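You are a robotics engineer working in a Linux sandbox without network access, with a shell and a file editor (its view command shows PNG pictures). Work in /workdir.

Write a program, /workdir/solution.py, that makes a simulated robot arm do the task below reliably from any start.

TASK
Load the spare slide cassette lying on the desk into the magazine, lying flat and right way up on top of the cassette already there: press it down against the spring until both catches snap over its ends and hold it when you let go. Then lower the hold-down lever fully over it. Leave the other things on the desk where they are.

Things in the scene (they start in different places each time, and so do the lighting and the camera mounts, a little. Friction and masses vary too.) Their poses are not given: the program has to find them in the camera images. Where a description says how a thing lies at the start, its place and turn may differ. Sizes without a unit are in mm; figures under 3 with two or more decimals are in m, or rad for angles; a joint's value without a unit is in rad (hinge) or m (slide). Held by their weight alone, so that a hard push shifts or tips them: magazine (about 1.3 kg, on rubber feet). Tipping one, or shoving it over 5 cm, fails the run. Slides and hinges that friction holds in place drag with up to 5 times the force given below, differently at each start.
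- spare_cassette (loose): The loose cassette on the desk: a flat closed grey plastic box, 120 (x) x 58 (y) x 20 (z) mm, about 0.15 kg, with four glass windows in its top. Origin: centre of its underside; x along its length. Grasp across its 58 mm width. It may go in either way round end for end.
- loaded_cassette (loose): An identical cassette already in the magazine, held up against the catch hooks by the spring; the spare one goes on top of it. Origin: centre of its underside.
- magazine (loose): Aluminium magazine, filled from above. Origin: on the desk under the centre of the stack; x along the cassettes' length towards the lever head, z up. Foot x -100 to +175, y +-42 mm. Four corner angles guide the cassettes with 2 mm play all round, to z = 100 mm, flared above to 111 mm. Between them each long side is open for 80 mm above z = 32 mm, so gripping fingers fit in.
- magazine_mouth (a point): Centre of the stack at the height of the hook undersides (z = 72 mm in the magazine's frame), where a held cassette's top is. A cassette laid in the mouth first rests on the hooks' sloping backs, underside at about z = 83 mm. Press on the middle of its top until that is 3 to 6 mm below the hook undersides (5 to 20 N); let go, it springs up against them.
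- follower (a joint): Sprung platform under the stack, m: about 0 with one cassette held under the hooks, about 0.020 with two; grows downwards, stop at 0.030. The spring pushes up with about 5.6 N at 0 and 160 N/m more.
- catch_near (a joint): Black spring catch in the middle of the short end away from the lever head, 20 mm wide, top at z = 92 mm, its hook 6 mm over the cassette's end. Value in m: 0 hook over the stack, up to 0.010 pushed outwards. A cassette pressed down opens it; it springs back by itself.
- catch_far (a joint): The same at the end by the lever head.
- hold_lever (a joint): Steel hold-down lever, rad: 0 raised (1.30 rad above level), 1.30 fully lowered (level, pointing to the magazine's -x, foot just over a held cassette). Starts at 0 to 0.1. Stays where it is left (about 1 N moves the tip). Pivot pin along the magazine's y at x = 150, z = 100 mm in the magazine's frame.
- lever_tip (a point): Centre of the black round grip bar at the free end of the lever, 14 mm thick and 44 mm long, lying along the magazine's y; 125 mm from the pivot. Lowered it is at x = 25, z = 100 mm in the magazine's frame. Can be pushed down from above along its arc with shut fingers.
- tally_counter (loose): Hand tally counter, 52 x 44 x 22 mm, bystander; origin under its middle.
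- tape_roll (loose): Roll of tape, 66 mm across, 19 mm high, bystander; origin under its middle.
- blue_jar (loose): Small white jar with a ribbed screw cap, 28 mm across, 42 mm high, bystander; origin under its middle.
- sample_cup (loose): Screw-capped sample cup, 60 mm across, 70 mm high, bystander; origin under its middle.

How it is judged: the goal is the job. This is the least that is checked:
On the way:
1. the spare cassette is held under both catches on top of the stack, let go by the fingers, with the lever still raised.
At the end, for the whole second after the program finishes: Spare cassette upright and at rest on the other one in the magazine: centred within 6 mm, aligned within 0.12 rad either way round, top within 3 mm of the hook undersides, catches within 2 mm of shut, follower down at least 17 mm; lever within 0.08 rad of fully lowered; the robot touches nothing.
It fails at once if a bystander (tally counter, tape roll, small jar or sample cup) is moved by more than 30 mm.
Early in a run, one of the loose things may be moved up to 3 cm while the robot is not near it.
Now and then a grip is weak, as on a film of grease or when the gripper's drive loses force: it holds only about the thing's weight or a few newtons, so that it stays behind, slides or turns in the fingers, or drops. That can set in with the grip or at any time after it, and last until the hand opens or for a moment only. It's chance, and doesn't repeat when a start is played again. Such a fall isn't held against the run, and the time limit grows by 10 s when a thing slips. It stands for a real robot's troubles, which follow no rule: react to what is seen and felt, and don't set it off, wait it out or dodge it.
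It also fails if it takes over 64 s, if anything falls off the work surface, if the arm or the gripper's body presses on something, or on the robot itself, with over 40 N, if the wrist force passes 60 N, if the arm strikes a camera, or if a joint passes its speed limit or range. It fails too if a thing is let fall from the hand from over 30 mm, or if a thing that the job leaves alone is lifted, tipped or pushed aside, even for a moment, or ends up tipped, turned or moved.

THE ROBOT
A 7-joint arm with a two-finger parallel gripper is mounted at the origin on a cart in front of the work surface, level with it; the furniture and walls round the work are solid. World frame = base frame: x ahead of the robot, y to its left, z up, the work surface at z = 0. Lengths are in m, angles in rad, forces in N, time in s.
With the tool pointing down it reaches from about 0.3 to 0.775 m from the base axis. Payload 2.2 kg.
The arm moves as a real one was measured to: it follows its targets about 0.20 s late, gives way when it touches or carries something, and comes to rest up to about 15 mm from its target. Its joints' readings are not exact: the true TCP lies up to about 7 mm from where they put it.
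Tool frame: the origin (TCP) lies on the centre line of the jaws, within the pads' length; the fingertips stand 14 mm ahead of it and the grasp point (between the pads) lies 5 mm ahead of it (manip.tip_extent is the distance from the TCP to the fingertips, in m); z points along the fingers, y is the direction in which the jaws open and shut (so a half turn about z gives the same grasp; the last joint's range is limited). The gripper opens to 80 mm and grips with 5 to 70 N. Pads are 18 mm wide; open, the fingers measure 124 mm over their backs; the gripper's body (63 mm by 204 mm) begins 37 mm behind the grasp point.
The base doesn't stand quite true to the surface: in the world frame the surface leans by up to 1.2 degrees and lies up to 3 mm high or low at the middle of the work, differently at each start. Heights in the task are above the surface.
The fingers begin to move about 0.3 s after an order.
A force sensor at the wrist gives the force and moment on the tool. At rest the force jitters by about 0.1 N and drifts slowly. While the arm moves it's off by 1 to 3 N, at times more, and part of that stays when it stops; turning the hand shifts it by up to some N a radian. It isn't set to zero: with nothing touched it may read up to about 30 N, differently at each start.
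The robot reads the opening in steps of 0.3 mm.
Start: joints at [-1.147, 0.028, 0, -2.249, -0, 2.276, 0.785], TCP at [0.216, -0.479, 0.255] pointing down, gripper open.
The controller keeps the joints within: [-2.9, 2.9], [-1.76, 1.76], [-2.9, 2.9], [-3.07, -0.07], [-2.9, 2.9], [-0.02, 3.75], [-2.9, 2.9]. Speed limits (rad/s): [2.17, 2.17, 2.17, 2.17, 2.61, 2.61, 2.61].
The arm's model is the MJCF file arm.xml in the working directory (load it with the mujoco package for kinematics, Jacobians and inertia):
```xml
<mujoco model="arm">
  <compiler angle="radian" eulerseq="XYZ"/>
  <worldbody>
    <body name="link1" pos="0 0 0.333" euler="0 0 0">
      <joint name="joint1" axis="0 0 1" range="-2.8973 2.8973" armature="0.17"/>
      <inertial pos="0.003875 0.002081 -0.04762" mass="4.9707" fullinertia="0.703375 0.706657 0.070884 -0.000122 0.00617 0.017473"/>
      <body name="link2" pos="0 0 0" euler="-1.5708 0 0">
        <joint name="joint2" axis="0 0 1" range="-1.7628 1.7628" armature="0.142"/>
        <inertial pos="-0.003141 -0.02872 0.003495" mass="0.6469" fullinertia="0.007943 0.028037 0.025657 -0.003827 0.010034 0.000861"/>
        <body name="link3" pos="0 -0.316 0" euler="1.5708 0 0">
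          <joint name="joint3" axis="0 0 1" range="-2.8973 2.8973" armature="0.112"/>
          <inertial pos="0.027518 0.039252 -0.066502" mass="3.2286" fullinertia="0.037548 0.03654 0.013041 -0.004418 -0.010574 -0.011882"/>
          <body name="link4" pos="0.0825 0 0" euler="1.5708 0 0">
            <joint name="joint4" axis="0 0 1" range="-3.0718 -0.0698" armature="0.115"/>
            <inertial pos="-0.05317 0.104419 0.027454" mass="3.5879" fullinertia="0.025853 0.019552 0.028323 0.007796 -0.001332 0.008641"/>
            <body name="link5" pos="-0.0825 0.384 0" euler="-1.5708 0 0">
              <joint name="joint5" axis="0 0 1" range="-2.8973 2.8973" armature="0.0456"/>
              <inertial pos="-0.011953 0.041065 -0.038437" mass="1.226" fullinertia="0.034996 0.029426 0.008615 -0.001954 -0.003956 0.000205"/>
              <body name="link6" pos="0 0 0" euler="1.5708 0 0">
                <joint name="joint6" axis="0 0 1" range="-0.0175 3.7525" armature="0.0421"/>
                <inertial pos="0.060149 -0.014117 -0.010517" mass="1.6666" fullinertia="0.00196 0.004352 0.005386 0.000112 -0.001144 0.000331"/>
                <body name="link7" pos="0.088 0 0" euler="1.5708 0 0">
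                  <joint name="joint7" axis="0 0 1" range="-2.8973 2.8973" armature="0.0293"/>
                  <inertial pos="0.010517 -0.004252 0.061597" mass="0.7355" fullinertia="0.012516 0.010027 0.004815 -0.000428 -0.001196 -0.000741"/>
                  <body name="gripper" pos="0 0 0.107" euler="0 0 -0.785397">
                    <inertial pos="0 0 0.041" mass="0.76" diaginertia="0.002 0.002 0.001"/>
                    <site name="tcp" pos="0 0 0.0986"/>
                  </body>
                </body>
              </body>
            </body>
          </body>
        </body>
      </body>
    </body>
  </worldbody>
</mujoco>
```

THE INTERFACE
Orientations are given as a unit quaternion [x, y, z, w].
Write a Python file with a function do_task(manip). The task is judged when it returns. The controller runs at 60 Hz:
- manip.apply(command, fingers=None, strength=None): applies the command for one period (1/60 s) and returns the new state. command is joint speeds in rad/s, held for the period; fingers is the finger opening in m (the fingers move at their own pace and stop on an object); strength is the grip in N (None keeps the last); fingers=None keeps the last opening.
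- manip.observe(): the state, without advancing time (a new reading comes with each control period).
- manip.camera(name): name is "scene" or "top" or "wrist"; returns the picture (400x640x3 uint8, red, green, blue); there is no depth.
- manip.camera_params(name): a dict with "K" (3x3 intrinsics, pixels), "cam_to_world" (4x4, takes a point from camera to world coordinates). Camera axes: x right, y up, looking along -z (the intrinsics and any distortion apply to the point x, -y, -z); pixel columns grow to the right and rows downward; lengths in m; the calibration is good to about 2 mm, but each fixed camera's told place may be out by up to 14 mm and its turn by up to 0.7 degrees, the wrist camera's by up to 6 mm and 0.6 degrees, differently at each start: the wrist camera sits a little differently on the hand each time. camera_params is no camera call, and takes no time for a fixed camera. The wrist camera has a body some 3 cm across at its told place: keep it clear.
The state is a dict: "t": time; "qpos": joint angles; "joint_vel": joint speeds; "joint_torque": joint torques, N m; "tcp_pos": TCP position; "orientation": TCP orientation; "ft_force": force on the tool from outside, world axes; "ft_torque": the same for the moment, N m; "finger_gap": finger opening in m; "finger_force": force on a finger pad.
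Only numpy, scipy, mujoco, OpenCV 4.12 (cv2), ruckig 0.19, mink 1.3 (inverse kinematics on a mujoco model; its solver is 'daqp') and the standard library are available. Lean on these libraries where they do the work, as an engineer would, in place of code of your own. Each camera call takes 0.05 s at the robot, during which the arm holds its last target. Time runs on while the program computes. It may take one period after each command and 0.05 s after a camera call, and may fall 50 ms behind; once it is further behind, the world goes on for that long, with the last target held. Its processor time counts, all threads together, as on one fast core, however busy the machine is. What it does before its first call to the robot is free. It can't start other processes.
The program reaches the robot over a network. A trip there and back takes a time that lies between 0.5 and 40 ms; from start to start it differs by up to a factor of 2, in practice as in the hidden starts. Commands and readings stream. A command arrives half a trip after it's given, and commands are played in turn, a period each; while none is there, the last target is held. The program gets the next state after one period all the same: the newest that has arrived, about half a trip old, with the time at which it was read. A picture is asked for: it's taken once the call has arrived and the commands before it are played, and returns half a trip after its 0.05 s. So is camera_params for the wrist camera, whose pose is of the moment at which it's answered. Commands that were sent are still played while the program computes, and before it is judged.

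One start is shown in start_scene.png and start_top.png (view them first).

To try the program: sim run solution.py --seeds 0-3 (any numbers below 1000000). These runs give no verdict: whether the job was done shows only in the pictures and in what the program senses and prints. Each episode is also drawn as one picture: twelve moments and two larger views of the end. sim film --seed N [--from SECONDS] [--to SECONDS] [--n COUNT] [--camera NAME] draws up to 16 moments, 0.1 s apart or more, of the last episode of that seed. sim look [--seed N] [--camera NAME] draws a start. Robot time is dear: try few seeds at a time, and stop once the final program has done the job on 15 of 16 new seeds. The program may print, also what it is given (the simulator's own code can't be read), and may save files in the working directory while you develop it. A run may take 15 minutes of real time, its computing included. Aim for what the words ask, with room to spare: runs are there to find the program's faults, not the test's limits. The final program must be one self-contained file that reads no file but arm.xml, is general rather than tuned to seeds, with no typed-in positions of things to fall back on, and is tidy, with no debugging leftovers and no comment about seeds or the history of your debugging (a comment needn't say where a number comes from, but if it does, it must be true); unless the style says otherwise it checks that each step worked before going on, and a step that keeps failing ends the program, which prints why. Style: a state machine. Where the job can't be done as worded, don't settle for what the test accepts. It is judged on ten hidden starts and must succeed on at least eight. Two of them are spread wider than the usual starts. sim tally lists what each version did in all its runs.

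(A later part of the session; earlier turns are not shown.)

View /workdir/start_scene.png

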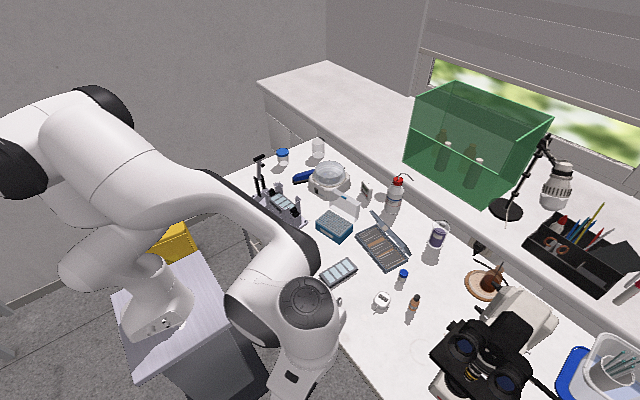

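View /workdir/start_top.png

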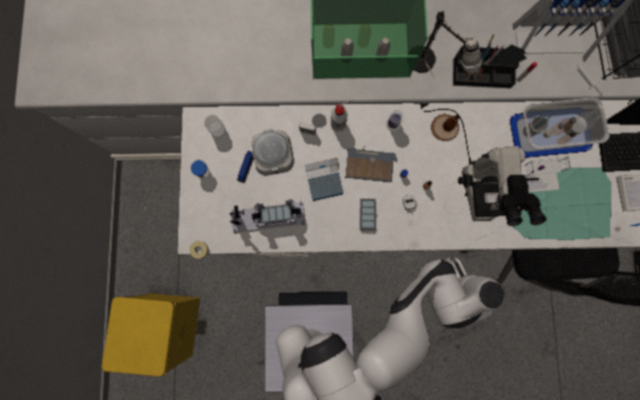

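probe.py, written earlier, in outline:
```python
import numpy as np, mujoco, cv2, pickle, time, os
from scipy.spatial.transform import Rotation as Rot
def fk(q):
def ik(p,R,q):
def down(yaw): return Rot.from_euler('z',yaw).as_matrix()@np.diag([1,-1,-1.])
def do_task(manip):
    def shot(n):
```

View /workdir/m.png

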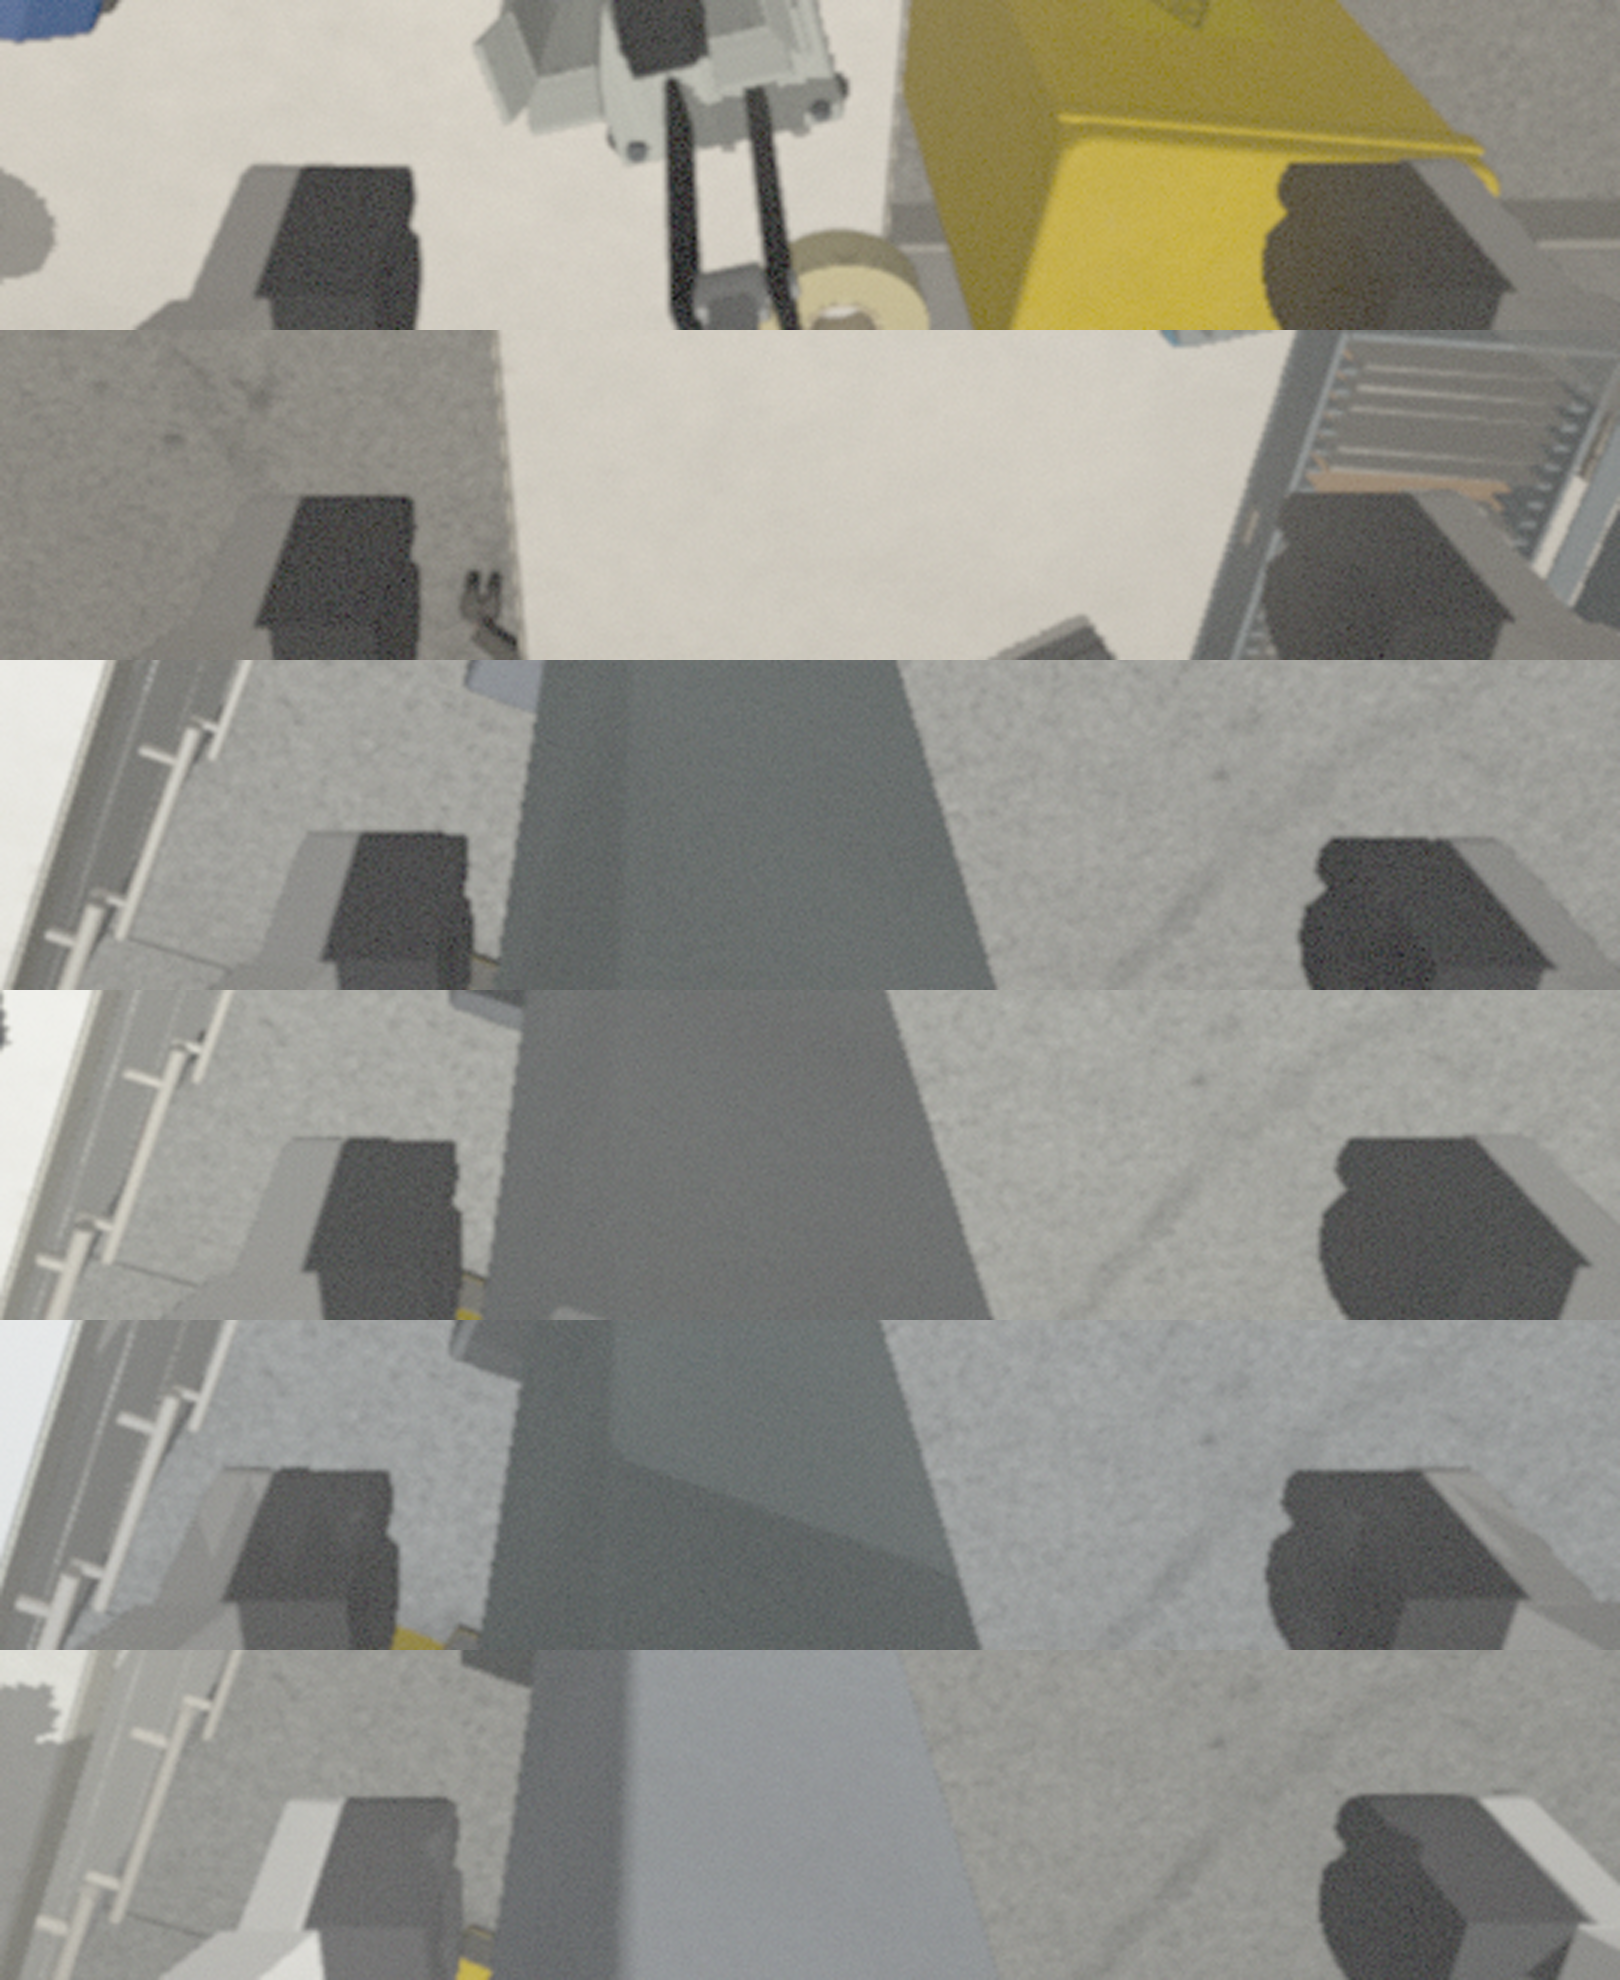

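```bash
cd /workdir; cat > v.py <<'E'
import pickle,numpy as np,mujoco
from probe import m,d
from scipy.signal import savgol_filter as sg
np.set_printoptions(precision=4,suppress=True,linewidth=200)
log,shots=pickle.load(open('data/probe.pkl','rb'))
t=np.array([s['t'] for q,s in log]);qt=np.array([q for q,s in log]);q=np.array([s['qpos'] for _,s in log]);v=np.array([s['joint_vel'] for _,s in log]);tau=np.array([s['joint_torque'] for _,s in log])
print(np.unique(np.diff(t).round(4),return_counts=True), q[150:178].std(0))
a=sg(v,11,2,deriv=1,delta=1/60,axis=0);vs=sg(v,7,2,axis=0)
dyn=[];g=[]
for i in range(len(t)):
    d.qpos[:]=q[i];d.qvel[:]=0;d.qacc[:]=0;mujoco.mj_inverse(m,d);g0=d.qfrc_inverse.copy()
    d.qvel[:]=vs[i];d.qacc[:]=a[i];mujoco.mj_inverse(m,d);dyn.append(d.qfrc_inverse-g0);g.append(g0)
dyn=np.array(dyn);g=np.array(g)
for j in range(7):
  for lag in (0,1,2,3,4,6):
    e=np.roll(qt[:,j],lag)-q[:,j];k=(abs(vs[:,j])>.015)&(np.arange(len(t))>8)
    if k.sum()<20: continue
    A=np.c_[vs[:,j],np.sign(vs[:,j]),dyn[:,j],np.ones(len(t))][k]
    c=np.linalg.lstsq(A,e[k],rcond=None)[0];print(j+1,lag,c,'K',round(1/c[2]),'rms',(A@c-e[k]).std().round(5))
for i in range(0,len(t),25): print(round(t[i],2),(qt-q)[i],(tau-g)[i].round(2))
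E
python v.py
```

```text
(array([0.0166, 0.0167, 0.0834, 0.0916, 0.0917]), array([291, 581,   1,   1,   2])) [0.     0.     0.     0.     0.     0.     0.0002]
1 0 [0.1742 0.0107 0.0136 0.0041] K 73 rms 0.00392
1 1 [0.1593 0.0103 0.0115 0.0039] K 87 rms 0.00377
1 2 [0.1442 0.01   0.0095 0.0037] K 105 rms 0.00366
1 3 [0.1287 0.0097 0.0077 0.0036] K 130 rms 0.00359
1 4 [0.1131 0.0094 0.0061 0.0034] K 164 rms 0.00355
1 6 [0.0812 0.0091 0.0035 0.0032] K 287 rms 0.00354
2 0 [ 0.2387  0.0173  0.0195 -0.0133] K 51 rms 0.00227
2 1 [ 0.2257  0.0171  0.017  -0.0134] K 59 rms 0.00213
2 2 [ 0.2124  0.0168  0.0147 -0.0135] K 68 rms 0.00201
2 3 [ 0.1988  0.0166  0.0124 -0.0136] K 81 rms 0.00191
2 4 [ 0.1849  0.0164  0.0102 -0.0137] K 98 rms 0.00183
2 6 [ 0.1563  0.0161  0.0062 -0.0139] K 161 rms 0.00175
3 0 [-0.0427 -0.0012  0.0041 -0.0087] K 247 rms 0.00186
3 1 [-0.0427 -0.0012  0.0041 -0.0087] K 247 rms 0.00186
3 2 [-0.0427 -0.0012  0.0041 -0.0087] K 247 rms 0.00186
3 3 [-0.0427 -0.0012  0.0041 -0.0087] K 247 rms 0.00186
3 4 [-0.0427 -0.0012  0.0041 -0.0087] K 247 rms 0.00186
3 6 [-0.0427 -0.0012  0.0041 -0.0087] K 247 rms 0.00186
4 0 [ 0.1981  0.0088  0.0639 -0.0088] K 16 rms 0.00624
4 1 [ 0.1937  0.0087  0.0575 -0.0087] K 17 rms 0.00565
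4 2 [ 0.1886  0.0085  0.0513 -0.0085] K 19 rms 0.00508
4 3 [ 0.1829  0.0084  0.0454 -0.0084] K 22 rms 0.00455
4 4 [ 0.1765  0.0083  0.0397 -0.0083] K 25 rms 0.00405
4 6 [ 0.1618  0.0081  0.0293 -0.0081] K 34 rms 0.00314
6 0 [ 0.1847  0.0138 -0.0417  0.0035] K -24 rms 0.00405
6 1 [ 0.1702  0.0139 -0.0438  0.0035] K -23 rms 0.00364
6 2 [ 0.1556  0.0139 -0.0456  0.0036] K -22 rms 0.00325
6 3 [ 0.141   0.0139 -0.0471  0.0036] K -21 rms 0.00288
6 4 [ 0.1263  0.0138 -0.0483  0.0036] K -21 rms 0.00253
6 6 [ 0.0972  0.0137 -0.05    0.0036] K -20 rms 0.00191
7 0 [ 0.2038  0.0211  0.4203 -0.0023] K 2 rms 0.00592
7 1 [ 0.188   0.0206  0.329  -0.0022] K 3 rms 0.00558
7 2 [ 0.172   0.0203  0.2446 -0.002 ] K 4 rms 0.00531
7 3 [ 0.1558  0.02    0.1671 -0.0019] K 6 rms 0.00508
7 4 [ 0.1395  0.0198  0.0967 -0.0018] K 10 rms 0.0049
7 6 [ 0.1065  0.0195 -0.0221 -0.0017] K -45 rms 0.00463
0.21 [ 0. -0.  0. -0. -0.  0.  0.] [ 0.44  0.22  0.44 -0.11 -0.01 -0.08 -0.02]
0.62 [ 0.0436 -0.0187 -0.0014 -0.0136  0.     -0.0051 -0.013 ] [ 2.09 -0.52  1.67 -0.32 -0.1  -0.22 -0.3 ]
1.04 [ 0.1244 -0.0832 -0.006  -0.0595 -0.     -0.0226 -0.0479] [ 1.85 -2.67  1.42 -0.51 -0.01 -0.58 -0.36]
1.46 [ 0.1483 -0.1048 -0.0117 -0.0794  0.     -0.0219 -0.0684] [ 0.15 -1.84 -0.08 -0.81  0.04 -0.62 -0.33]
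1.88 [ 0.0981 -0.0832 -0.0133 -0.0615  0.     -0.0175 -0.0595] [-0.63 -1.24 -0.87 -0.59 -0.01 -0.6  -0.37]
2.29 [ 0.0237 -0.0408 -0.0133 -0.0269  0.     -0.0128 -0.0316] [-0.31 -0.96 -0.99 -0.36 -0.08 -0.54 -0.41]
2.71 [ 0.0103 -0.0283 -0.0133 -0.0159  0.     -0.0125 -0.0168] [ 0.49 -1.3  -0.6  -0.41 -0.1  -0.52 -0.4 ]
3.12 [ 0.0103 -0.0284 -0.0132 -0.0158  0.     -0.0125 -0.0161] [ 0.49 -1.32 -0.58 -0.41 -0.12 -0.54 -0.39]
3.62 [ 0.0522 -0.0283 -0.0133 -0.0158  0.0001 -0.0125  0.0296] [ 1.74 -1.28  0.24 -0.42  0.08 -0.54  0.03]
4.03 [ 0.1264 -0.0284 -0.0132 -0.0158  0.     -0.0124  0.1297] [ 1.4  -1.27  0.31 -0.41  0.3  -0.53  0.42]
4.45 [ 0.079  -0.0283 -0.0133 -0.0158  0.     -0.0125  0.0869] [-0.33 -1.28 -1.   -0.43  0.24 -0.54  0.35]
4.87 [ 0.0142 -0.0283 -0.0133 -0.0153  0.     -0.0123  0.0196] [ 0.2  -1.32 -1.02 -0.35  0.2  -0.49  0.39]
5.28 [ 0.0141 -0.0283 -0.0112 -0.0153  0.     -0.0122  0.019 ] [ 0.48 -1.33 -0.69 -0.34  0.21 -0.48  0.39]
5.77 [ 0.0141 -0.0283 -0.0112 -0.0153  0.     -0.0122  0.027 ] [ 0.47 -1.32 -0.71 -0.34  0.22 -0.48  0.42]
6.18 [ 0.0141 -0.0283 -0.0111 -0.0153  0.     -0.0121  0.1684] [ 0.49 -1.37 -0.67 -0.33  0.22 -0.47  0.43]
6.6 [ 0.0141 -0.0283 -0.0111 -0.0153  0.     -0.0108  0.306 ] [ 0.58 -1.41 -0.6  -0.23  0.18 -0.39  0.38]
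7.02 [ 0.0141 -0.0283 -0.0111 -0.0152  0.     -0.0091  0.2704] [ 0.64 -1.48 -0.54 -0.15  0.15 -0.29  0.29]
7.43 [ 0.0141 -0.0283 -0.0111 -0.0152  0.     -0.0083  0.101 ] [ 0.58 -1.54 -0.59 -0.08  0.19 -0.23  0.28]
7.85 [ 0.0141 -0.0283 -0.0111 -0.0152  0.     -0.0082  0.0225] [ 0.49 -1.54 -0.68 -0.09  0.24 -0.22  0.4 ]
8.27 [ 0.0141 -0.0283 -0.011  -0.0152  0.     -0.0082  0.0197] [ 0.51 -1.54 -0.66 -0.07  0.26 -0.24  0.38]
8.76 [ 0.0121 -0.0287 -0.011  -0.0155  0.     -0.0082 -0.0093] [ 0.58 -1.57 -0.58 -0.09  0.15 -0.21  0.13]
9.18 [-0.0075 -0.0318 -0.0089 -0.0179  0.     -0.0084 -0.1883] [-0.57 -1.72 -0.87 -0.09 -0.05 -0.23 -0.43]
9.59 [-0.0285 -0.0358 -0.0019 -0.021   0.     -0.0089 -0.3597] [-0.91 -1.68 -0.83 -0.14 -0.04 -0.28 -0.37]
10.01 [-0.0326 -0.0368 -0.0013 -0.0224  0.     -0.0095 -0.4457] [-0.71 -1.52 -0.7  -0.31 -0.09 -0.38 -0.42]
10.42 [-0.0292 -0.0357 -0.0011 -0.0223  0.0001 -0.0101 -0.4151] [-0.69 -1.36 -0.65 -0.48 -0.08 -0.45 -0.32]
10.84 [-0.0196 -0.0331 -0.001  -0.0206  0.0001 -0.0105 -0.2602] [-0.61 -1.29 -0.53 -0.49 -0.09 -0.45 -0.26]
11.26 [-0.0095 -0.0305 -0.001  -0.0182  0.     -0.0107 -0.0891] [-0.62 -1.32 -0.45 -0.44 -0.14 -0.4  -0.33]
11.68 [-0.0068 -0.0294 -0.001  -0.0171  0.     -0.0106 -0.0217] [-0.65 -1.36 -0.44 -0.44 -0.17 -0.43 -0.4 ]
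12.09 [-0.0068 -0.0294 -0.001  -0.0171  0.     -0.0106 -0.0191] [-0.65 -1.36 -0.42 -0.44 -0.2  -0.4  -0.4 ]
12.58 [-0.0131 -0.0264 -0.001  -0.0168  0.     -0.0078  0.0045] [-0.92 -1.27 -0.66 -0.46 -0.13 -0.38 -0.19]
13.0 [-0.0455  0.0059 -0.0004 -0.0106  0.      0.0216  0.1637] [-1.08  0.49 -0.9  -0.51  0.05  0.32  0.41]
13.42 [-0.0647  0.0375  0.0008 -0.0017  0.      0.0466  0.2495] [-0.73  0.86 -0.65 -0.51 -0.02  0.59  0.34]
13.83 [-0.0446  0.0281  0.0015  0.0027  0.      0.0351  0.1899] [-0.2   0.33 -0.21  0.22  0.01  0.61  0.31]
14.25 [-0.0095  0.0107  0.0015  0.004   0.      0.0188  0.0544] [-0.21  0.32 -0.06  0.64  0.1   0.65  0.33]
14.67 [-0.0045  0.0074  0.0015  0.004   0.      0.0158  0.0168] [-0.59  0.52 -0.25  0.64  0.15  0.68  0.38]
15.08 [-0.0044  0.0074  0.0015  0.004   0.      0.0158  0.0157] [-0.58  0.5  -0.28  0.63  0.15  0.65  0.41]
```

```bash
cd /workdir; cat >> v.py <<'E'
print('----')
for j in range(7):
  for lag in (0,1,2,3,4,5,6):
    e=np.roll(qt,lag,0)-q;k=np.arange(len(t))>8
    A=np.c_[e[:,j],-v[:,j],np.ones(len(t))][k];y=(tau-g)[k,j]
    c=np.linalg.lstsq(A,y,rcond=None)[0];
    A2=np.c_[e,-v,np.ones(len(t))][k];c2=np.linalg.lstsq(A2,y,rcond=None)[0]
    print(j+1,lag,c,(A@c-y).std().round(3),(A2@c2-y).std().round(3),c2.round(0))
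E
python v.py | sed -n '/----/,$p'
```

```text
----
1 0 [62.2629 10.9641 -0.266 ] 0.203 0.131 [   66.    44.    14.   -45. -2130.   -29.    -6.    12.     6.    -5.    -8.     3.    -2.    -1.     0.]
1 1 [66.7439 10.7972 -0.2818] 0.228 0.121 [   77.    46.    28.   -47. -1906.   -31.    -8.    13.     6.    -3.    -7.     3.    -1.    -2.     0.]
1 2 [70.3622 10.3363 -0.2941] 0.267 0.109 [   91.    47.    46.   -47. -1664.   -31.   -10.    14.     5.    -1.    -5.     3.    -1.    -2.     0.]
1 3 [72.7372  9.5648 -0.3017] 0.315 0.095 [  108.    46.    69.   -45. -1428.   -29.   -14.    14.     3.     2.    -4.     3.     0.    -2.     0.]
1 4 [73.6462  8.513  -0.3036] 0.366 0.081 [  131.    40.    96.   -39. -1249.   -23.   -18.    15.     2.     4.    -1.     2.     2.    -3.     0.]
1 5 [73.1164  7.2555 -0.3002] 0.415 0.077 [  158.    28.   131.   -27. -1216.   -13.   -23.    16.    -1.     7.     1.     2.     3.    -3.     0.]
1 6 [71.4308  5.8921 -0.2925] 0.46 0.096 [  190.    11.   171.    -9. -1454.     1.   -29.    16.    -4.     9.     5.     1.     5.    -3.     0.]
2 0 [56.3418 13.0907  0.2407] 0.123 0.062 [  1.  92.   9. -36.   1. -30.  -0.   0.  14.  -0.   0.  -1.  -2.   0.   0.]
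2 1 [57.658  12.6484  0.2693] 0.121 0.059 [ -1.  97.   4. -40. 331. -33.   1.  -0.  14.   0.  -0.  -1.  -3.   0.   0.]
2 2 [58.6663 12.0641  0.2911] 0.128 0.06 [ -4. 102.  -2. -45. 652. -35.   1.  -1.  14.   1.  -1.  -2.  -3.   0.   0.]
2 3 [59.3547 11.3484  0.3059] 0.145 0.067 [ -9. 108.  -9. -50. 970. -39.   3.  -1.  14.   2.  -2.  -3.  -3.   0.   0.]
2 4 [59.7262 10.517   0.3139] 0.166 0.078 [ -16.  116.  -19.  -58. 1298.  -43.    4.   -2.   15.    2.   -3.   -3.   -4.    1.    0.]
2 5 [59.7973  9.5891  0.3152] 0.191 0.093 [ -24.  124.  -31.  -68. 1658.  -48.    6.   -2.   15.    2.   -5.   -4.   -5.    1.    0.]
2 6 [59.5968  8.586   0.3106] 0.217 0.111 [ -35.  135.  -46.  -79. 2085.  -53.    8.   -3.   16.    2.   -7.   -5.   -6.    1.    0.]
3 0 [ 18.3062 -58.5164  -0.3039] 0.475 0.108 [   49.    61.   102.   -58. -1282.   -44.    -8.     8.     7.     3.    -6.     3.    -2.    -2.     0.]
3 1 [ 18.3062 -58.5164  -0.3039] 0.475 0.102 [   57.    61.   111.   -59. -1128.   -43.    -9.     9.     6.     4.    -5.     3.    -1.    -2.     0.]
3 2 [ 18.3062 -58.5164  -0.3039] 0.475 0.093 [  67.   60.  123.  -57. -977.  -41.  -12.    9.    5.    6.   -4.    3.   -0.   -2.    0.]
3 3 [ 18.3062 -58.5164  -0.3039] 0.475 0.084 [  80.   56.  138.  -53. -856.  -37.  -15.   10.    4.    7.   -3.    3.    1.   -2.    0.]
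3 4 [ 18.3062 -58.5164  -0.3039] 0.475 0.076 [  96.   48.  157.  -44. -810.  -29.  -19.   11.    2.    9.   -1.    3.    2.   -3.    0.]
3 5 [ 18.3062 -58.5164  -0.3039] 0.475 0.075 [ 116.   35.  180.  -31. -907.  -17.  -23.   11.   -1.   11.    2.    2.    3.   -3.    0.]
3 6 [ 18.3062 -58.5164  -0.3039] 0.475 0.092 [  140.    17.   208.   -13. -1239.    -3.   -28.    11.    -4.    13.     5.     2.     5.    -3.     0.]
4 0 [25.7019  5.379   0.1108] 0.215 0.06 [   5.  -88.    7.  115. -903.   67.   -1.    1.   -6.   -3.   10.    2.    4.   -0.   -0.]
4 1 [27.1442  5.4425  0.1282] 0.211 0.058 [   6.  -89.    7.  119. -836.   66.   -2.    1.   -6.   -3.   10.    2.    4.   -0.   -0.]
4 2 [28.5159  5.4375  0.1446] 0.207 0.056 [   7.  -91.    8.  123. -771.   66.   -2.    1.   -6.   -2.   11.    2.    4.   -0.   -0.]
4 3 [29.7887  5.3586  0.1599] 0.204 0.054 [   8.  -93.    8.  128. -709.   66.   -2.    1.   -6.   -2.   11.    2.    4.   -0.   -0.]
4 4 [30.938   5.2033  0.1736] 0.201 0.052 [   8.  -96.    9.  133. -654.   67.   -2.    1.   -6.   -2.   11.    2.    3.   -0.   -0.]
4 5 [31.9447  4.9722  0.1857] 0.198 0.05 [   9.  -99.   10.  139. -610.   67.   -2.    1.   -6.   -2.   11.    2.    3.   -0.   -0.]
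4 6 [32.797   4.6687  0.1959] 0.196 0.049 [  10. -102.   11.  146. -578.   66.   -2.    1.   -5.   -2.   11.    1.    3.   -0.   -0.]
5 0 [-397.87      3.2379    0.0566] 0.146 0.054 [  -0.  -34.  -16.   32. -635.   31.    4.   -0.   -3.   -1.    1.    1.    2.    1.   -0.]
5 1 [-386.3881    3.2382    0.0563] 0.146 0.048 [  -0.  -32.  -15.   30. -601.   29.    5.   -0.   -2.   -1.    1.    1.    1.    1.   -0.]
5 2 [-374.9766    3.2387    0.056 ] 0.146 0.042 [  -0.  -29.  -13.   27. -544.   25.    6.   -0.   -2.   -1.    1.    1.    1.    1.   -0.]
5 3 [-363.6355    3.2393    0.0557] 0.146 0.034 [  -1.  -24.  -11.   23. -453.   20.    7.   -0.   -1.   -0.    1.    1.    1.    1.   -0.]
5 4 [-352.3632    3.2401    0.0554] 0.146 0.026 [  -1.  -18.  -10.   17. -316.   15.    8.   -0.   -1.   -0.    0.    1.    0.    1.   -0.]
5 5 [-341.157     3.2409    0.0551] 0.146 0.019 [  -2.  -10.   -9.   10. -125.    8.    9.   -0.    0.   -0.   -0.    1.   -0.    1.   -0.]
5 6 [-330.0124    3.2419    0.0547] 0.146 0.021 [ -3.  -3.  -8.   2. 122.   2.  10.  -0.   1.  -0.  -1.   0.  -1.   1.  -0.]
6 0 [31.931   4.0168 -0.0814] 0.115 0.029 [   3.  -39.    7.   45. -429.   58.   -1.    0.   -1.   -1.    1.    1.    4.   -0.   -0.]
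6 1 [32.7288  3.8183 -0.0758] 0.109 0.026 [   3.  -38.    6.   44. -373.   58.   -1.    0.   -1.   -1.    1.    1.    4.   -0.   -0.]
6 2 [33.4484  3.5641 -0.0706] 0.104 0.025 [   2.  -37.    6.   43. -322.   58.   -1.    0.   -1.   -1.    1.    1.    4.   -0.   -0.]
6 3 [34.0863  3.2564 -0.066 ] 0.1 0.023 [   2.  -36.    5.   42. -277.   58.   -1.    0.   -1.   -0.    1.    0.    4.   -0.   -0.]
6 4 [34.6409  2.8984 -0.0619] 0.096 0.022 [   2.  -35.    4.   40. -236.   58.   -1.    0.   -1.   -0.    1.    0.    4.   -0.   -0.]
6 5 [35.1129  2.4941 -0.0582] 0.094 0.022 [   1.  -34.    3.   39. -198.   57.   -1.    0.   -1.    0.    1.    0.    4.   -0.   -0.]
6 6 [35.5051  2.0482 -0.0551] 0.093 0.022 [   0.  -32.    2.   36. -156.   57.   -0.    0.   -1.    0.    1.    0.    4.   -0.   -0.]
7 0 [9.6746 1.8498 0.0226] 0.205 0.122 [   -4.   -66.   -25.    62. -1343.    62.    11.    -1.    -7.    -2.     3.     2.     5.     2.    -0.]
7 1 [11.9533  2.1599  0.0214] 0.181 0.107 [   -5.   -59.   -22.    56. -1243.    55.    13.    -1.    -7.    -2.     3.     2.     4.     2.    -0.]
7 2 [14.4396  2.4338  0.0201] 0.153 0.089 [   -6.   -49.   -19.    47. -1083.    45.    16.    -1.    -5.    -2.     3.     2.     3.     3.    -0.]
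7 3 [16.7756  2.5992  0.0191] 0.123 0.067 [  -8.  -36.  -16.   35. -837.   33.   19.   -2.   -4.   -2.    2.    2.    2.    3.   -0.]
7 4 [18.4849  2.5886  0.0184] 0.099 0.043 [ -11.  -19.  -14.   18. -471.   17.   22.   -2.   -2.   -2.    1.    2.    1.    3.   -0.]
7 5 [19.2247  2.3851  0.0183] 0.093 0.031 [-14.   2. -14.  -2.  41.  -1.  25.  -2.   1.  -2.  -0.   1.  -0.   3.  -0.]
7 6 [19.0064  2.0383  0.0187] 0.107 0.053 [-18.  23. -15. -24. 707. -18.  27.  -2.   3.  -2.  -2.   0.  -2.   3.   0.]
```

```bash
cd /workdir; cat >> v.py <<'E'
print('=====')
Js=[]
for i in range(len(t)):
    d.qpos[:]=q[i];mujoco.mj_forward(m,d);J=np.zeros((6,7));mujoco.mj_jacSite(m,d,J[:3],J[3:],0)
    Jf=np.zeros((6,7));mujoco.mj_jacBody(m,d,Jf[:3],Jf[3:],m.body('gripper').id);Js.append((J,Jf))
for w in (0,1):
 for lag in (3,4,5,6):
    e=np.array([np.interp(t-lag/60,t,qt[:,j]) for j in range(7)]).T-q
    rows=[];y=[]
    for i in range(10,len(t)):
        J=Js[i][w];P=J[:3].T@J[:3];Q=J[3:].T@J[3:]
        rows.append(np.c_[P@e[i],Q@e[i],-P@v[i],-Q@v[i],np.diag(e[i]),-np.diag(v[i]),np.eye(7)]);y.append((tau-g)[i])
    A=np.vstack(rows);y=np.concatenate(y);c=np.linalg.lstsq(A,y,rcond=None)[0];print(w,lag,(A@c-y).std().round(4),c.round(1))
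for j in range(7):
    k=abs(vs[:,j])>.02
    if k.sum()>20:
        A=np.c_[np.sign(vs[:,j]),vs[:,j],np.ones(len(t))][k];print(j+1,np.linalg.lstsq(A,(tau-g-dyn)[k,j],rcond=None)[0])
E
python v.py | sed -n '/=====/,$p'
```

```text
=====
0 3 0.086 [ 299.5   10.8   34.2    1.8   35.9   43.    51.8    5.8 1349.3   17.2    9.9    5.5    9.5   -6.2    2.1   -2.3    3.     1.5   -0.     0.4   -0.1   -0.1   -0.     0.1   -0. ]
0 4 0.0764 [ 354.4   13.9   35.5    2.1   35.4   41.1   57.2    1.4 1599.5   14.    10.1    4.9    8.7   -4.5    1.5   -3.5    2.6    1.3   -0.     0.4    0.    -0.2   -0.     0.1   -0. ]
0 5 0.0866 [ 414.5   16.3   35.4    2.1   33.7   38.6   63.8   -3.4 1972.7   10.7    9.5    4.3    8.    -3.1    1.    -4.7    2.4    1.1    0.     0.4    0.1   -0.2   -0.1    0.1   -0. ]
0 6 0.1145 [ 471.5   17.2   33.1    2.    30.9   35.6   70.9   -7.4 2360.2    7.9    8.5    3.5    7.2   -2.6    0.7   -5.5    2.3    0.8    0.1    0.4    0.1   -0.2   -0.1    0.1   -0. ]
1 3 0.0824 [ 304.1   11.3   34.6    1.9   36.7   34.6   52.7   25.2 -512.3   26.5    9.6    5.6    8.6   -3.1    5.8    0.7    2.8    1.4   -0.     0.4   -0.     0.     0.    -0.    -0. ]
1 4 0.0631 [ 367.8   15.    36.8    2.2   36.    30.6   58.6   24.6 -298.3   24.9    9.4    5.     7.7   -0.4    5.6   -0.2    2.3    1.2    0.     0.4    0.1    0.     0.    -0.    -0. ]
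1 5 0.0628 [442.1  18.1  37.9   2.4  33.8  25.3  65.9  23.9  79.8  23.1   8.4   4.3   6.9   2.3   5.5  -1.1   1.9   1.    0.1   0.4   0.1  -0.   -0.   -0.   -0. ]
1 6 0.0879 [518.1  19.8  36.7   2.3  30.5  19.4  74.2  23.6 541.6  21.7   6.9   3.6   6.1   4.1   5.5  -1.6   1.5   0.7   0.1   0.4   0.2  -0.   -0.   -0.   -0.1]
1 [ 0.7986 -0.4442  0.0465]
2 [ 1.0174  0.3595 -0.4269]
4 [ 0.1977  0.1391 -0.1977]
6 [ 0.6086 -0.2565  0.0467]
7 [ 0.3861 -0.0268 -0.0001]
```

```bash
cd /workdir; (for s in $(seq 31 90); do f=$(sim look --seed $s --camera top | awk '{print $2}'); mv $f data/top_$s.png; done) ; cat > vis.py <<'E'
import cv2, numpy as np
from scipy.spatial.transform import Rotation
cv2.setNumThreads(1)
CASSETTE = np.array([0.120, 0.058, 0.020])
WINDOW_X = np.array([-0.0405, -0.0135, 0.0135, 0.0405])
WINDOW_HALF = np.array([0.0105, 0.023])

def pose(position, yaw=0.0):
    T = np.eye(4)
    T[:3, :3] = Rotation.from_euler("z", yaw).as_matrix()
    T[:3, 3] = position
    return T
def transform(T, points):
    return np.asarray(points) @ T[:3, :3].T + T[:3, 3]

class View:
    def __init__(self, image, K, cam_to_world):
        self.image, self.K, self.T = image, K, cam_to_world
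        self.level = np.log(image.astype(np.float32).mean(axis=2) + 10)
    def project(self, points):
        c = (points - self.T[:3, 3]) @ self.T[:3, :3]
        return c[..., :2] * [1, -1] / np.maximum(-c[..., 2:], 1e-3) * self.K[[0, 1], [0, 1]] + self.K[:2, 2]
    def plane(self, frame, half_size, step):
        nx, ny = np.round(np.array(half_size) / step).astype(int)
        to_camera = np.diag([1, -1, -1]) @ (np.linalg.inv(self.T) @ frame)[:3, [0, 1, 3]]
        H = self.K @ to_camera @ np.array([[step, 0, -nx * step], [0, step, -ny * step], [0, 0, 1]])
        return cv2.warpPerspective(self.level, H, (2 * nx + 1, 2 * ny + 1), flags=cv2.INTER_LINEAR | cv2.WARP_INVERSE_MAP, borderMode=cv2.BORDER_REPLICATE)

def band_pass(image, step):
    return cv2.GaussianBlur(image, (0, 0), 0.0015 / step) - cv2.GaussianBlur(image, (0, 0), 0.008 / step)

def template(step, in_magazine, blur):
    fine=0.001
    n = 110
    x, y = np.abs(np.meshgrid(np.arange(-n, n + 1) * fine, np.arange(-n, n + 1) * fine))
    t = np.full(x.shape, -0.3 if in_magazine else 0.0, np.float32)
    t[(x < 0.060) & (y < 0.029)] = -0.6
    for cx in WINDOW_X[2:]:
        t[(abs(x - cx) < WINDOW_HALF[0]) & (y < WINDOW_HALF[1])] = -0.2
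    mask = (x < 0.068) & (y < 0.037)
    if in_magazine:
        t[(x > 0.056) & (x < 0.086) & (y < 0.012)] = -1.3
        mask = ((x < 0.056) & (y < 0.028)) | ((x < 0.095) & (y < 0.020))
    t = band_pass(cv2.GaussianBlur(t, (0, 0), blur / fine), fine)
    return t, mask.astype(np.float32)

def match(view, frame, half_size, step, yaws, in_magazine, blur, count=3):
    image = band_pass(view.plane(frame, half_size, step), step)
    t, mask = template(step, in_magazine, blur)
    r = int((0.098 if in_magazine else 0.078) / step)
    scores = []
    for yaw in yaws:
        M = cv2.getRotationMatrix2D((110, 110), -np.degrees(yaw), 0.001 / step)
        M[:, 2] += r - 110
        m = cv2.warpAffine(mask, M, (2 * r + 1,) * 2)
        k = cv2.warpAffine(t, M, (2 * r + 1,) * 2)
        k = (k - (k * m).sum() / m.sum()) * m
        energy = cv2.filter2D(image * image, -1, m) + m.sum() * 0.015 ** 2
        scores.append(cv2.filter2D(image, -1, k) / np.sqrt(energy * (k * k).sum()))
    scores = np.array(scores)
    best, which = scores.max(axis=0), scores.argmax(axis=0)
    found = []
    for _ in range(count):
        _, score, _, (col, row) = cv2.minMaxLoc(best)
        xy = (np.array([col, row]) - np.array(best.shape[::-1]) // 2) * step
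        found.append((score, frame @ pose([*xy, 0], yaws[which[row, col]])))
        cv2.circle(best, (col, row), int(0.06 / step), -1, -1)
    return found
E
cat > t_top.py <<'E'
from vis import *
import pickle,time
np.set_printoptions(precision=3,suppress=True)
log,shots=pickle.load(open('data/probe.pkl','rb'));cp=shots[0][2]
res={}
for s in range(1,91):
    v=View(cv2.imread(f'data/top_{s}.png')[...,::-1],cp['K'],cp['cam_to_world'])
    t=time.time();yaws=np.arange(0,np.pi,np.pi/30)
    M=match(v,pose([.5,0,.078]),(.26,.58),.004,yaws,True,.003)
    S=match(v,pose([.5,0,.02]),(.26,.58),.004,yaws,False,.003,4)
    S=[x for x in S if np.linalg.norm(x[1][:2,3]-M[0][1][:2,3])>.1]
    f=lambda x:'%.2f (%.3f %.3f %3.0f)'%(x[0],*x[1][:2,3],np.degrees(np.arctan2(x[1][1,0],x[1][0,0])))
    print(s,'M',f(M[0]),'%.2f'%M[1][0],'S',f(S[0]),f(S[1]),'%.2f'%(time.time()-t));res[s]=(M[0][1],S[0][1])
pickle.dump(res,open('data/tops.pkl','wb'))
E
python t_top.py
```

```text
1 M 0.77 (0.444 0.176 102) 0.56 S 0.69 (0.496 -0.312  30) 0.60 (0.592 -0.048 102) 0.24
2 M 0.72 (0.408 0.188  78) 0.55 S 0.79 (0.444 -0.176  24) 0.59 (0.556 -0.064 102) 0.23
3 M 0.64 (0.464 0.136  90) 0.57 S 0.74 (0.412 -0.228  18) 0.56 (0.556 -0.072 102) 0.23
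4 M 0.78 (0.392 0.048  78) 0.55 S 0.82 (0.460 -0.268 150) 0.57 (0.548 -0.048 102) 0.23
5 M 0.81 (0.440 0.084  84) 0.55 S 0.77 (0.392 -0.084 168) 0.53 (0.564 -0.056 102) 0.23
6 M 0.86 (0.424 -0.008  84) 0.56 S 0.83 (0.460 -0.236 102) 0.65 (0.760 0.536  90) 0.23
7 M 0.67 (0.476 0.224  78) 0.53 S 0.86 (0.436 -0.104  84) 0.59 (0.560 -0.040 102) 0.23
8 M 0.73 (0.408 0.188 102) 0.55 S 0.80 (0.396 -0.156  30) 0.60 (0.540 -0.056 102) 0.24
9 M 0.73 (0.472 0.100  96) 0.54 S 0.75 (0.464 -0.304  78) 0.53 (0.548 -0.080 102) 0.26
10 M 0.88 (0.416 0.112  78) 0.54 S 0.78 (0.392 -0.224 120) 0.56 (0.576 -0.036 102) 0.26
11 M 0.83 (0.404 0.068  72) 0.54 S 0.80 (0.448 -0.288 144) 0.57 (0.524 -0.068 102) 0.27
12 M 0.75 (0.440 0.152  78) 0.55 S 0.82 (0.408 -0.244 174) 0.53 (0.544 -0.056 102) 0.26
13 M 0.75 (0.500 0.132  84) 0.54 S 0.80 (0.464 -0.272  84) 0.60 (0.592 -0.068 102) 0.26
14 M 0.86 (0.492 0.172 102) 0.56 S 0.84 (0.468 -0.164 138) 0.58 (0.556 -0.060 102) 0.26
15 M 0.68 (0.420 0.256  72) 0.54 S 0.70 (0.384 -0.240 114) 0.58 (0.572 -0.068 102) 0.26
16 M 0.78 (0.500 0.172  84) 0.55 S 0.80 (0.440 -0.152 108) 0.55 (0.552 -0.072 102) 0.25
17 M 0.77 (0.452 0.120  84) 0.55 S 0.86 (0.424 -0.232 156) 0.60 (0.560 -0.068 102) 0.25
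18 M 0.70 (0.456 0.144  78) 0.56 S 0.83 (0.500 -0.352 108) 0.53 (0.568 -0.072 102) 0.26
19 M 0.71 (0.416 0.172  78) 0.55 S 0.87 (0.416 -0.080  42) 0.52 (0.544 -0.060 102) 0.25
20 M 0.83 (0.444 0.176  90) 0.53 S 0.72 (0.412 -0.192 156) 0.57 (0.576 -0.044 102) 0.25
21 M 0.76 (0.464 0.200  72) 0.51 S 0.84 (0.396 -0.140  18) 0.52 (0.528 -0.052 102) 0.25
22 M 0.72 (0.456 0.136  96) 0.56 S 0.81 (0.416 -0.316  30) 0.58 (0.760 0.496   0) 0.26
23 M 0.77 (0.420 0.060  72) 0.54 S 0.79 (0.404 -0.268  66) 0.55 (0.760 0.552  90) 0.25
24 M 0.75 (0.524 0.172  90) 0.61 S 0.73 (0.440 -0.136 156) 0.59 (0.584 -0.072 102) 0.26
25 M 0.83 (0.424 -0.004  84) 0.53 S 0.71 (0.472 -0.340 144) 0.52 (0.552 -0.052 102) 0.25
26 M 0.82 (0.484 0.140  96) 0.56 S 0.90 (0.376 -0.212  66) 0.57 (0.540 -0.060 102) 0.26
27 M 0.75 (0.432 0.152  84) 0.54 S 0.77 (0.448 -0.256  54) 0.55 (0.760 0.548  90) 0.25
28 M 0.70 (0.476 0.188  72) 0.53 S 0.76 (0.412 -0.248  90) 0.55 (0.548 -0.044 102) 0.25
29 M 0.70 (0.488 0.200  84) 0.56 S 0.80 (0.400 -0.132   6) 0.59 (0.552 -0.064 102) 0.25
30 M 0.84 (0.504 0.196  90) 0.51 S 0.73 (0.404 -0.260 132) 0.58 (0.580 -0.068 102) 0.26
31 M 0.71 (0.436 0.116  90) 0.52 S 0.68 (0.472 -0.328  96) 0.52 (0.572 -0.048 102) 0.24
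32 M 0.77 (0.476 0.184  84) 0.56 S 0.69 (0.460 -0.252 174) 0.55 (0.568 -0.048 102) 0.25
33 M 0.70 (0.480 0.172  78) 0.55 S 0.85 (0.404 -0.172 138) 0.53 (0.520 -0.080 102) 0.25
34 M 0.87 (0.420 0.100  96) 0.53 S 0.82 (0.420 -0.188 108) 0.59 (0.588 -0.056 102) 0.25
35 M 0.73 (0.524 0.160 102) 0.55 S 0.82 (0.476 -0.164  66) 0.60 (0.544 -0.060 102) 0.25
36 M 0.75 (0.404 0.176  84) 0.54 S 0.86 (0.424 -0.164 108) 0.57 (0.532 -0.080 102) 0.25
37 M 0.79 (0.508 0.236  96) 0.53 S 0.83 (0.464 -0.248 114) 0.55 (0.536 -0.068 102) 0.26
38 M 0.73 (0.400 -0.024  96) 0.62 S 0.87 (0.432 -0.260  60) 0.57 (0.556 -0.068 102) 0.26
39 M 0.81 (0.428 0.168  84) 0.56 S 0.86 (0.396 -0.196  84) 0.58 (0.584 -0.072 102) 0.25
40 M 0.79 (0.428 0.096  72) 0.58 S 0.80 (0.404 -0.264 150) 0.57 (0.536 -0.084 102) 0.25
41 M 0.69 (0.468 0.168 102) 0.57 S 0.82 (0.372 -0.148  72) 0.54 (0.548 -0.056 102) 0.25
42 M 0.74 (0.480 0.184  96) 0.51 S 0.79 (0.424 -0.224  54) 0.56 (0.552 -0.056  96) 0.26
43 M 0.82 (0.420 0.048 102) 0.55 S 0.75 (0.440 -0.204 162) 0.58 (0.580 -0.060 102) 0.26
44 M 0.78 (0.400 0.084 108) 0.54 S 0.76 (0.456 -0.260 156) 0.55 (0.548 -0.076 102) 0.25
45 M 0.80 (0.412 0.104 102) 0.52 S 0.79 (0.468 -0.256 114) 0.54 (0.556 -0.052 102) 0.25
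46 M 0.77 (0.464 0.052  96) 0.57 S 0.74 (0.464 -0.148 108) 0.62 (0.584 -0.072 102) 0.25
47 M 0.72 (0.436 0.184  78) 0.57 S 0.78 (0.444 -0.360  84) 0.62 (0.580 -0.072 102) 0.25
48 M 0.79 (0.420 0.144  96) 0.54 S 0.80 (0.412 -0.160  36) 0.55 (0.532 -0.068 102) 0.25
49 M 0.81 (0.472 0.180  90) 0.56 S 0.84 (0.444 -0.236  72) 0.56 (0.564 -0.072  96) 0.25
50 M 0.73 (0.512 0.128 108) 0.61 S 0.89 (0.420 -0.148  42) 0.56 (0.540 -0.068 102) 0.26
51 M 0.74 (0.476 0.168  78) 0.60 S 0.88 (0.416 -0.248 138) 0.64 (0.760 0.564  90) 0.26
52 M 0.85 (0.420 0.164  72) 0.53 S 0.82 (0.392 -0.116 114) 0.60 (0.568 -0.052 102) 0.26
53 M 0.82 (0.404 0.124 102) 0.62 S 0.79 (0.496 -0.204  78) 0.53 (0.572 -0.080 102) 0.26
54 M 0.77 (0.484 0.164  90) 0.54 S 0.75 (0.392 -0.252 102) 0.55 (0.760 0.512   0) 0.26
55 M 0.64 (0.500 0.256  84) 0.53 S 0.80 (0.472 -0.172 126) 0.60 (0.572 -0.040 102) 0.26
56 M 0.80 (0.420 0.120  96) 0.53 S 0.76 (0.484 -0.212  60) 0.56 (0.540 -0.052 102) 0.26
57 M 0.79 (0.452 0.124  84) 0.55 S 0.87 (0.432 -0.328  12) 0.54 (0.240 0.016   0) 0.26
58 M 0.79 (0.484 0.264  78) 0.53 S 0.85 (0.392 -0.132  60) 0.55 (0.580 -0.036 102) 0.26
59 M 0.71 (0.440 0.216  84) 0.54 S 0.88 (0.400 -0.052 162) 0.57 (0.556 -0.040 102) 0.26
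60 M 0.76 (0.484 0.164 108) 0.58 S 0.75 (0.400 -0.176 102) 0.56 (0.552 -0.080 102) 0.26
61 M 0.71 (0.420 0.160  96) 0.57 S 0.79 (0.428 -0.116  24) 0.58 (0.556 -0.080 102) 0.26
62 M 0.70 (0.428 0.240  84) 0.55 S 0.88 (0.384 -0.144 132) 0.60 (0.532 -0.064 102) 0.26
63 M 0.81 (0.464 0.216  90) 0.50 S 0.82 (0.404 -0.056  78) 0.56 (0.536 -0.076 102) 0.26
64 M 0.69 (0.380 0.124  84) 0.55 S 0.72 (0.380 -0.220  42) 0.56 (0.524 -0.080 102) 0.26
65 M 0.79 (0.400 0.116  78) 0.51 S 0.77 (0.472 -0.140 114) 0.57 (0.544 -0.056 102) 0.26
66 M 0.69 (0.472 0.200  96) 0.53 S 0.81 (0.444 -0.240  90) 0.54 (0.568 -0.064 102) 0.26
67 M 0.73 (0.408 0.168  84) 0.53 S 0.77 (0.408 -0.100 126) 0.54 (0.564 -0.080 102) 0.26
68 M 0.82 (0.416 0.144  90) 0.52 S 0.75 (0.432 -0.240  96) 0.59 (0.760 0.508   0) 0.26
69 M 0.83 (0.432 0.136  96) 0.56 S 0.87 (0.380 -0.176 120) 0.58 (0.760 0.520   0) 0.25
70 M 0.84 (0.440 0.140 102) 0.52 S 0.78 (0.420 -0.116  54) 0.57 (0.572 -0.036  96) 0.25
71 M 0.71 (0.508 0.124  90) 0.53 S 0.75 (0.476 -0.328  90) 0.55 (0.560 -0.068 102) 0.25
72 M 0.77 (0.484 0.192  78) 0.55 S 0.81 (0.516 -0.248  84) 0.56 (0.548 -0.048 102) 0.25
73 M 0.69 (0.492 0.144 108) 0.54 S 0.84 (0.388 -0.196 114) 0.56 (0.536 -0.040 102) 0.26
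74 M 0.85 (0.412 0.100  96) 0.52 S 0.72 (0.488 -0.220 126) 0.57 (0.544 -0.072 102) 0.26
75 M 0.78 (0.384 0.040  96) 0.54 S 0.76 (0.472 -0.264  96) 0.52 (0.552 -0.048 102) 0.26
76 M 0.75 (0.484 0.216  96) 0.57 S 0.86 (0.444 -0.120  48) 0.58 (0.760 -0.012   0) 0.25
77 M 0.81 (0.500 0.128  84) 0.55 S 0.78 (0.436 -0.132  90) 0.55 (0.560 -0.060 102) 0.25
78 M 0.77 (0.452 0.160 102) 0.55 S 0.72 (0.404 -0.200  30) 0.58 (0.532 -0.060 102) 0.25
79 M 0.85 (0.404 0.168  72) 0.56 S 0.81 (0.400 -0.096 114) 0.55 (0.524 -0.048 102) 0.26
80 M 0.68 (0.464 0.164  90) 0.56 S 0.89 (0.456 -0.308 144) 0.55 (0.548 -0.040 102) 0.26
81 M 0.71 (0.524 0.140  96) 0.55 S 0.84 (0.492 -0.344  96) 0.56 (0.560 -0.068 102) 0.26
82 M 0.73 (0.452 0.176 102) 0.60 S 0.79 (0.436 -0.220 132) 0.55 (0.572 -0.052 102) 0.26
83 M 0.77 (0.508 0.164  84) 0.55 S 0.77 (0.488 -0.332 156) 0.63 (0.760 0.532  90) 0.25
84 M 0.81 (0.416 0.124 102) 0.60 S 0.76 (0.384 -0.076   0) 0.56 (0.552 -0.056 102) 0.25
85 M 0.82 (0.400 0.144  90) 0.57 S 0.76 (0.360 -0.216  90) 0.57 (0.548 -0.064 102) 0.26
86 M 0.80 (0.468 0.196  84) 0.54 S 0.80 (0.432 -0.276  84) 0.57 (0.584 -0.068  96) 0.26
87 M 0.78 (0.396 0.168  90) 0.59 S 0.72 (0.456 -0.208 102) 0.55 (0.552 -0.044 102) 0.26
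88 M 0.81 (0.420 0.044  96) 0.56 S 0.79 (0.388 -0.196 174) 0.58 (0.532 -0.064 102) 0.26
89 M 0.86 (0.416 0.116  72) 0.54 S 0.85 (0.428 -0.156  54) 0.57 (0.540 -0.056 102) 0.26
90 M 0.86 (0.404 0.072  84) 0.54 S 0.75 (0.464 -0.268 126) 0.62 (0.760 0.556  90) 0.26
```

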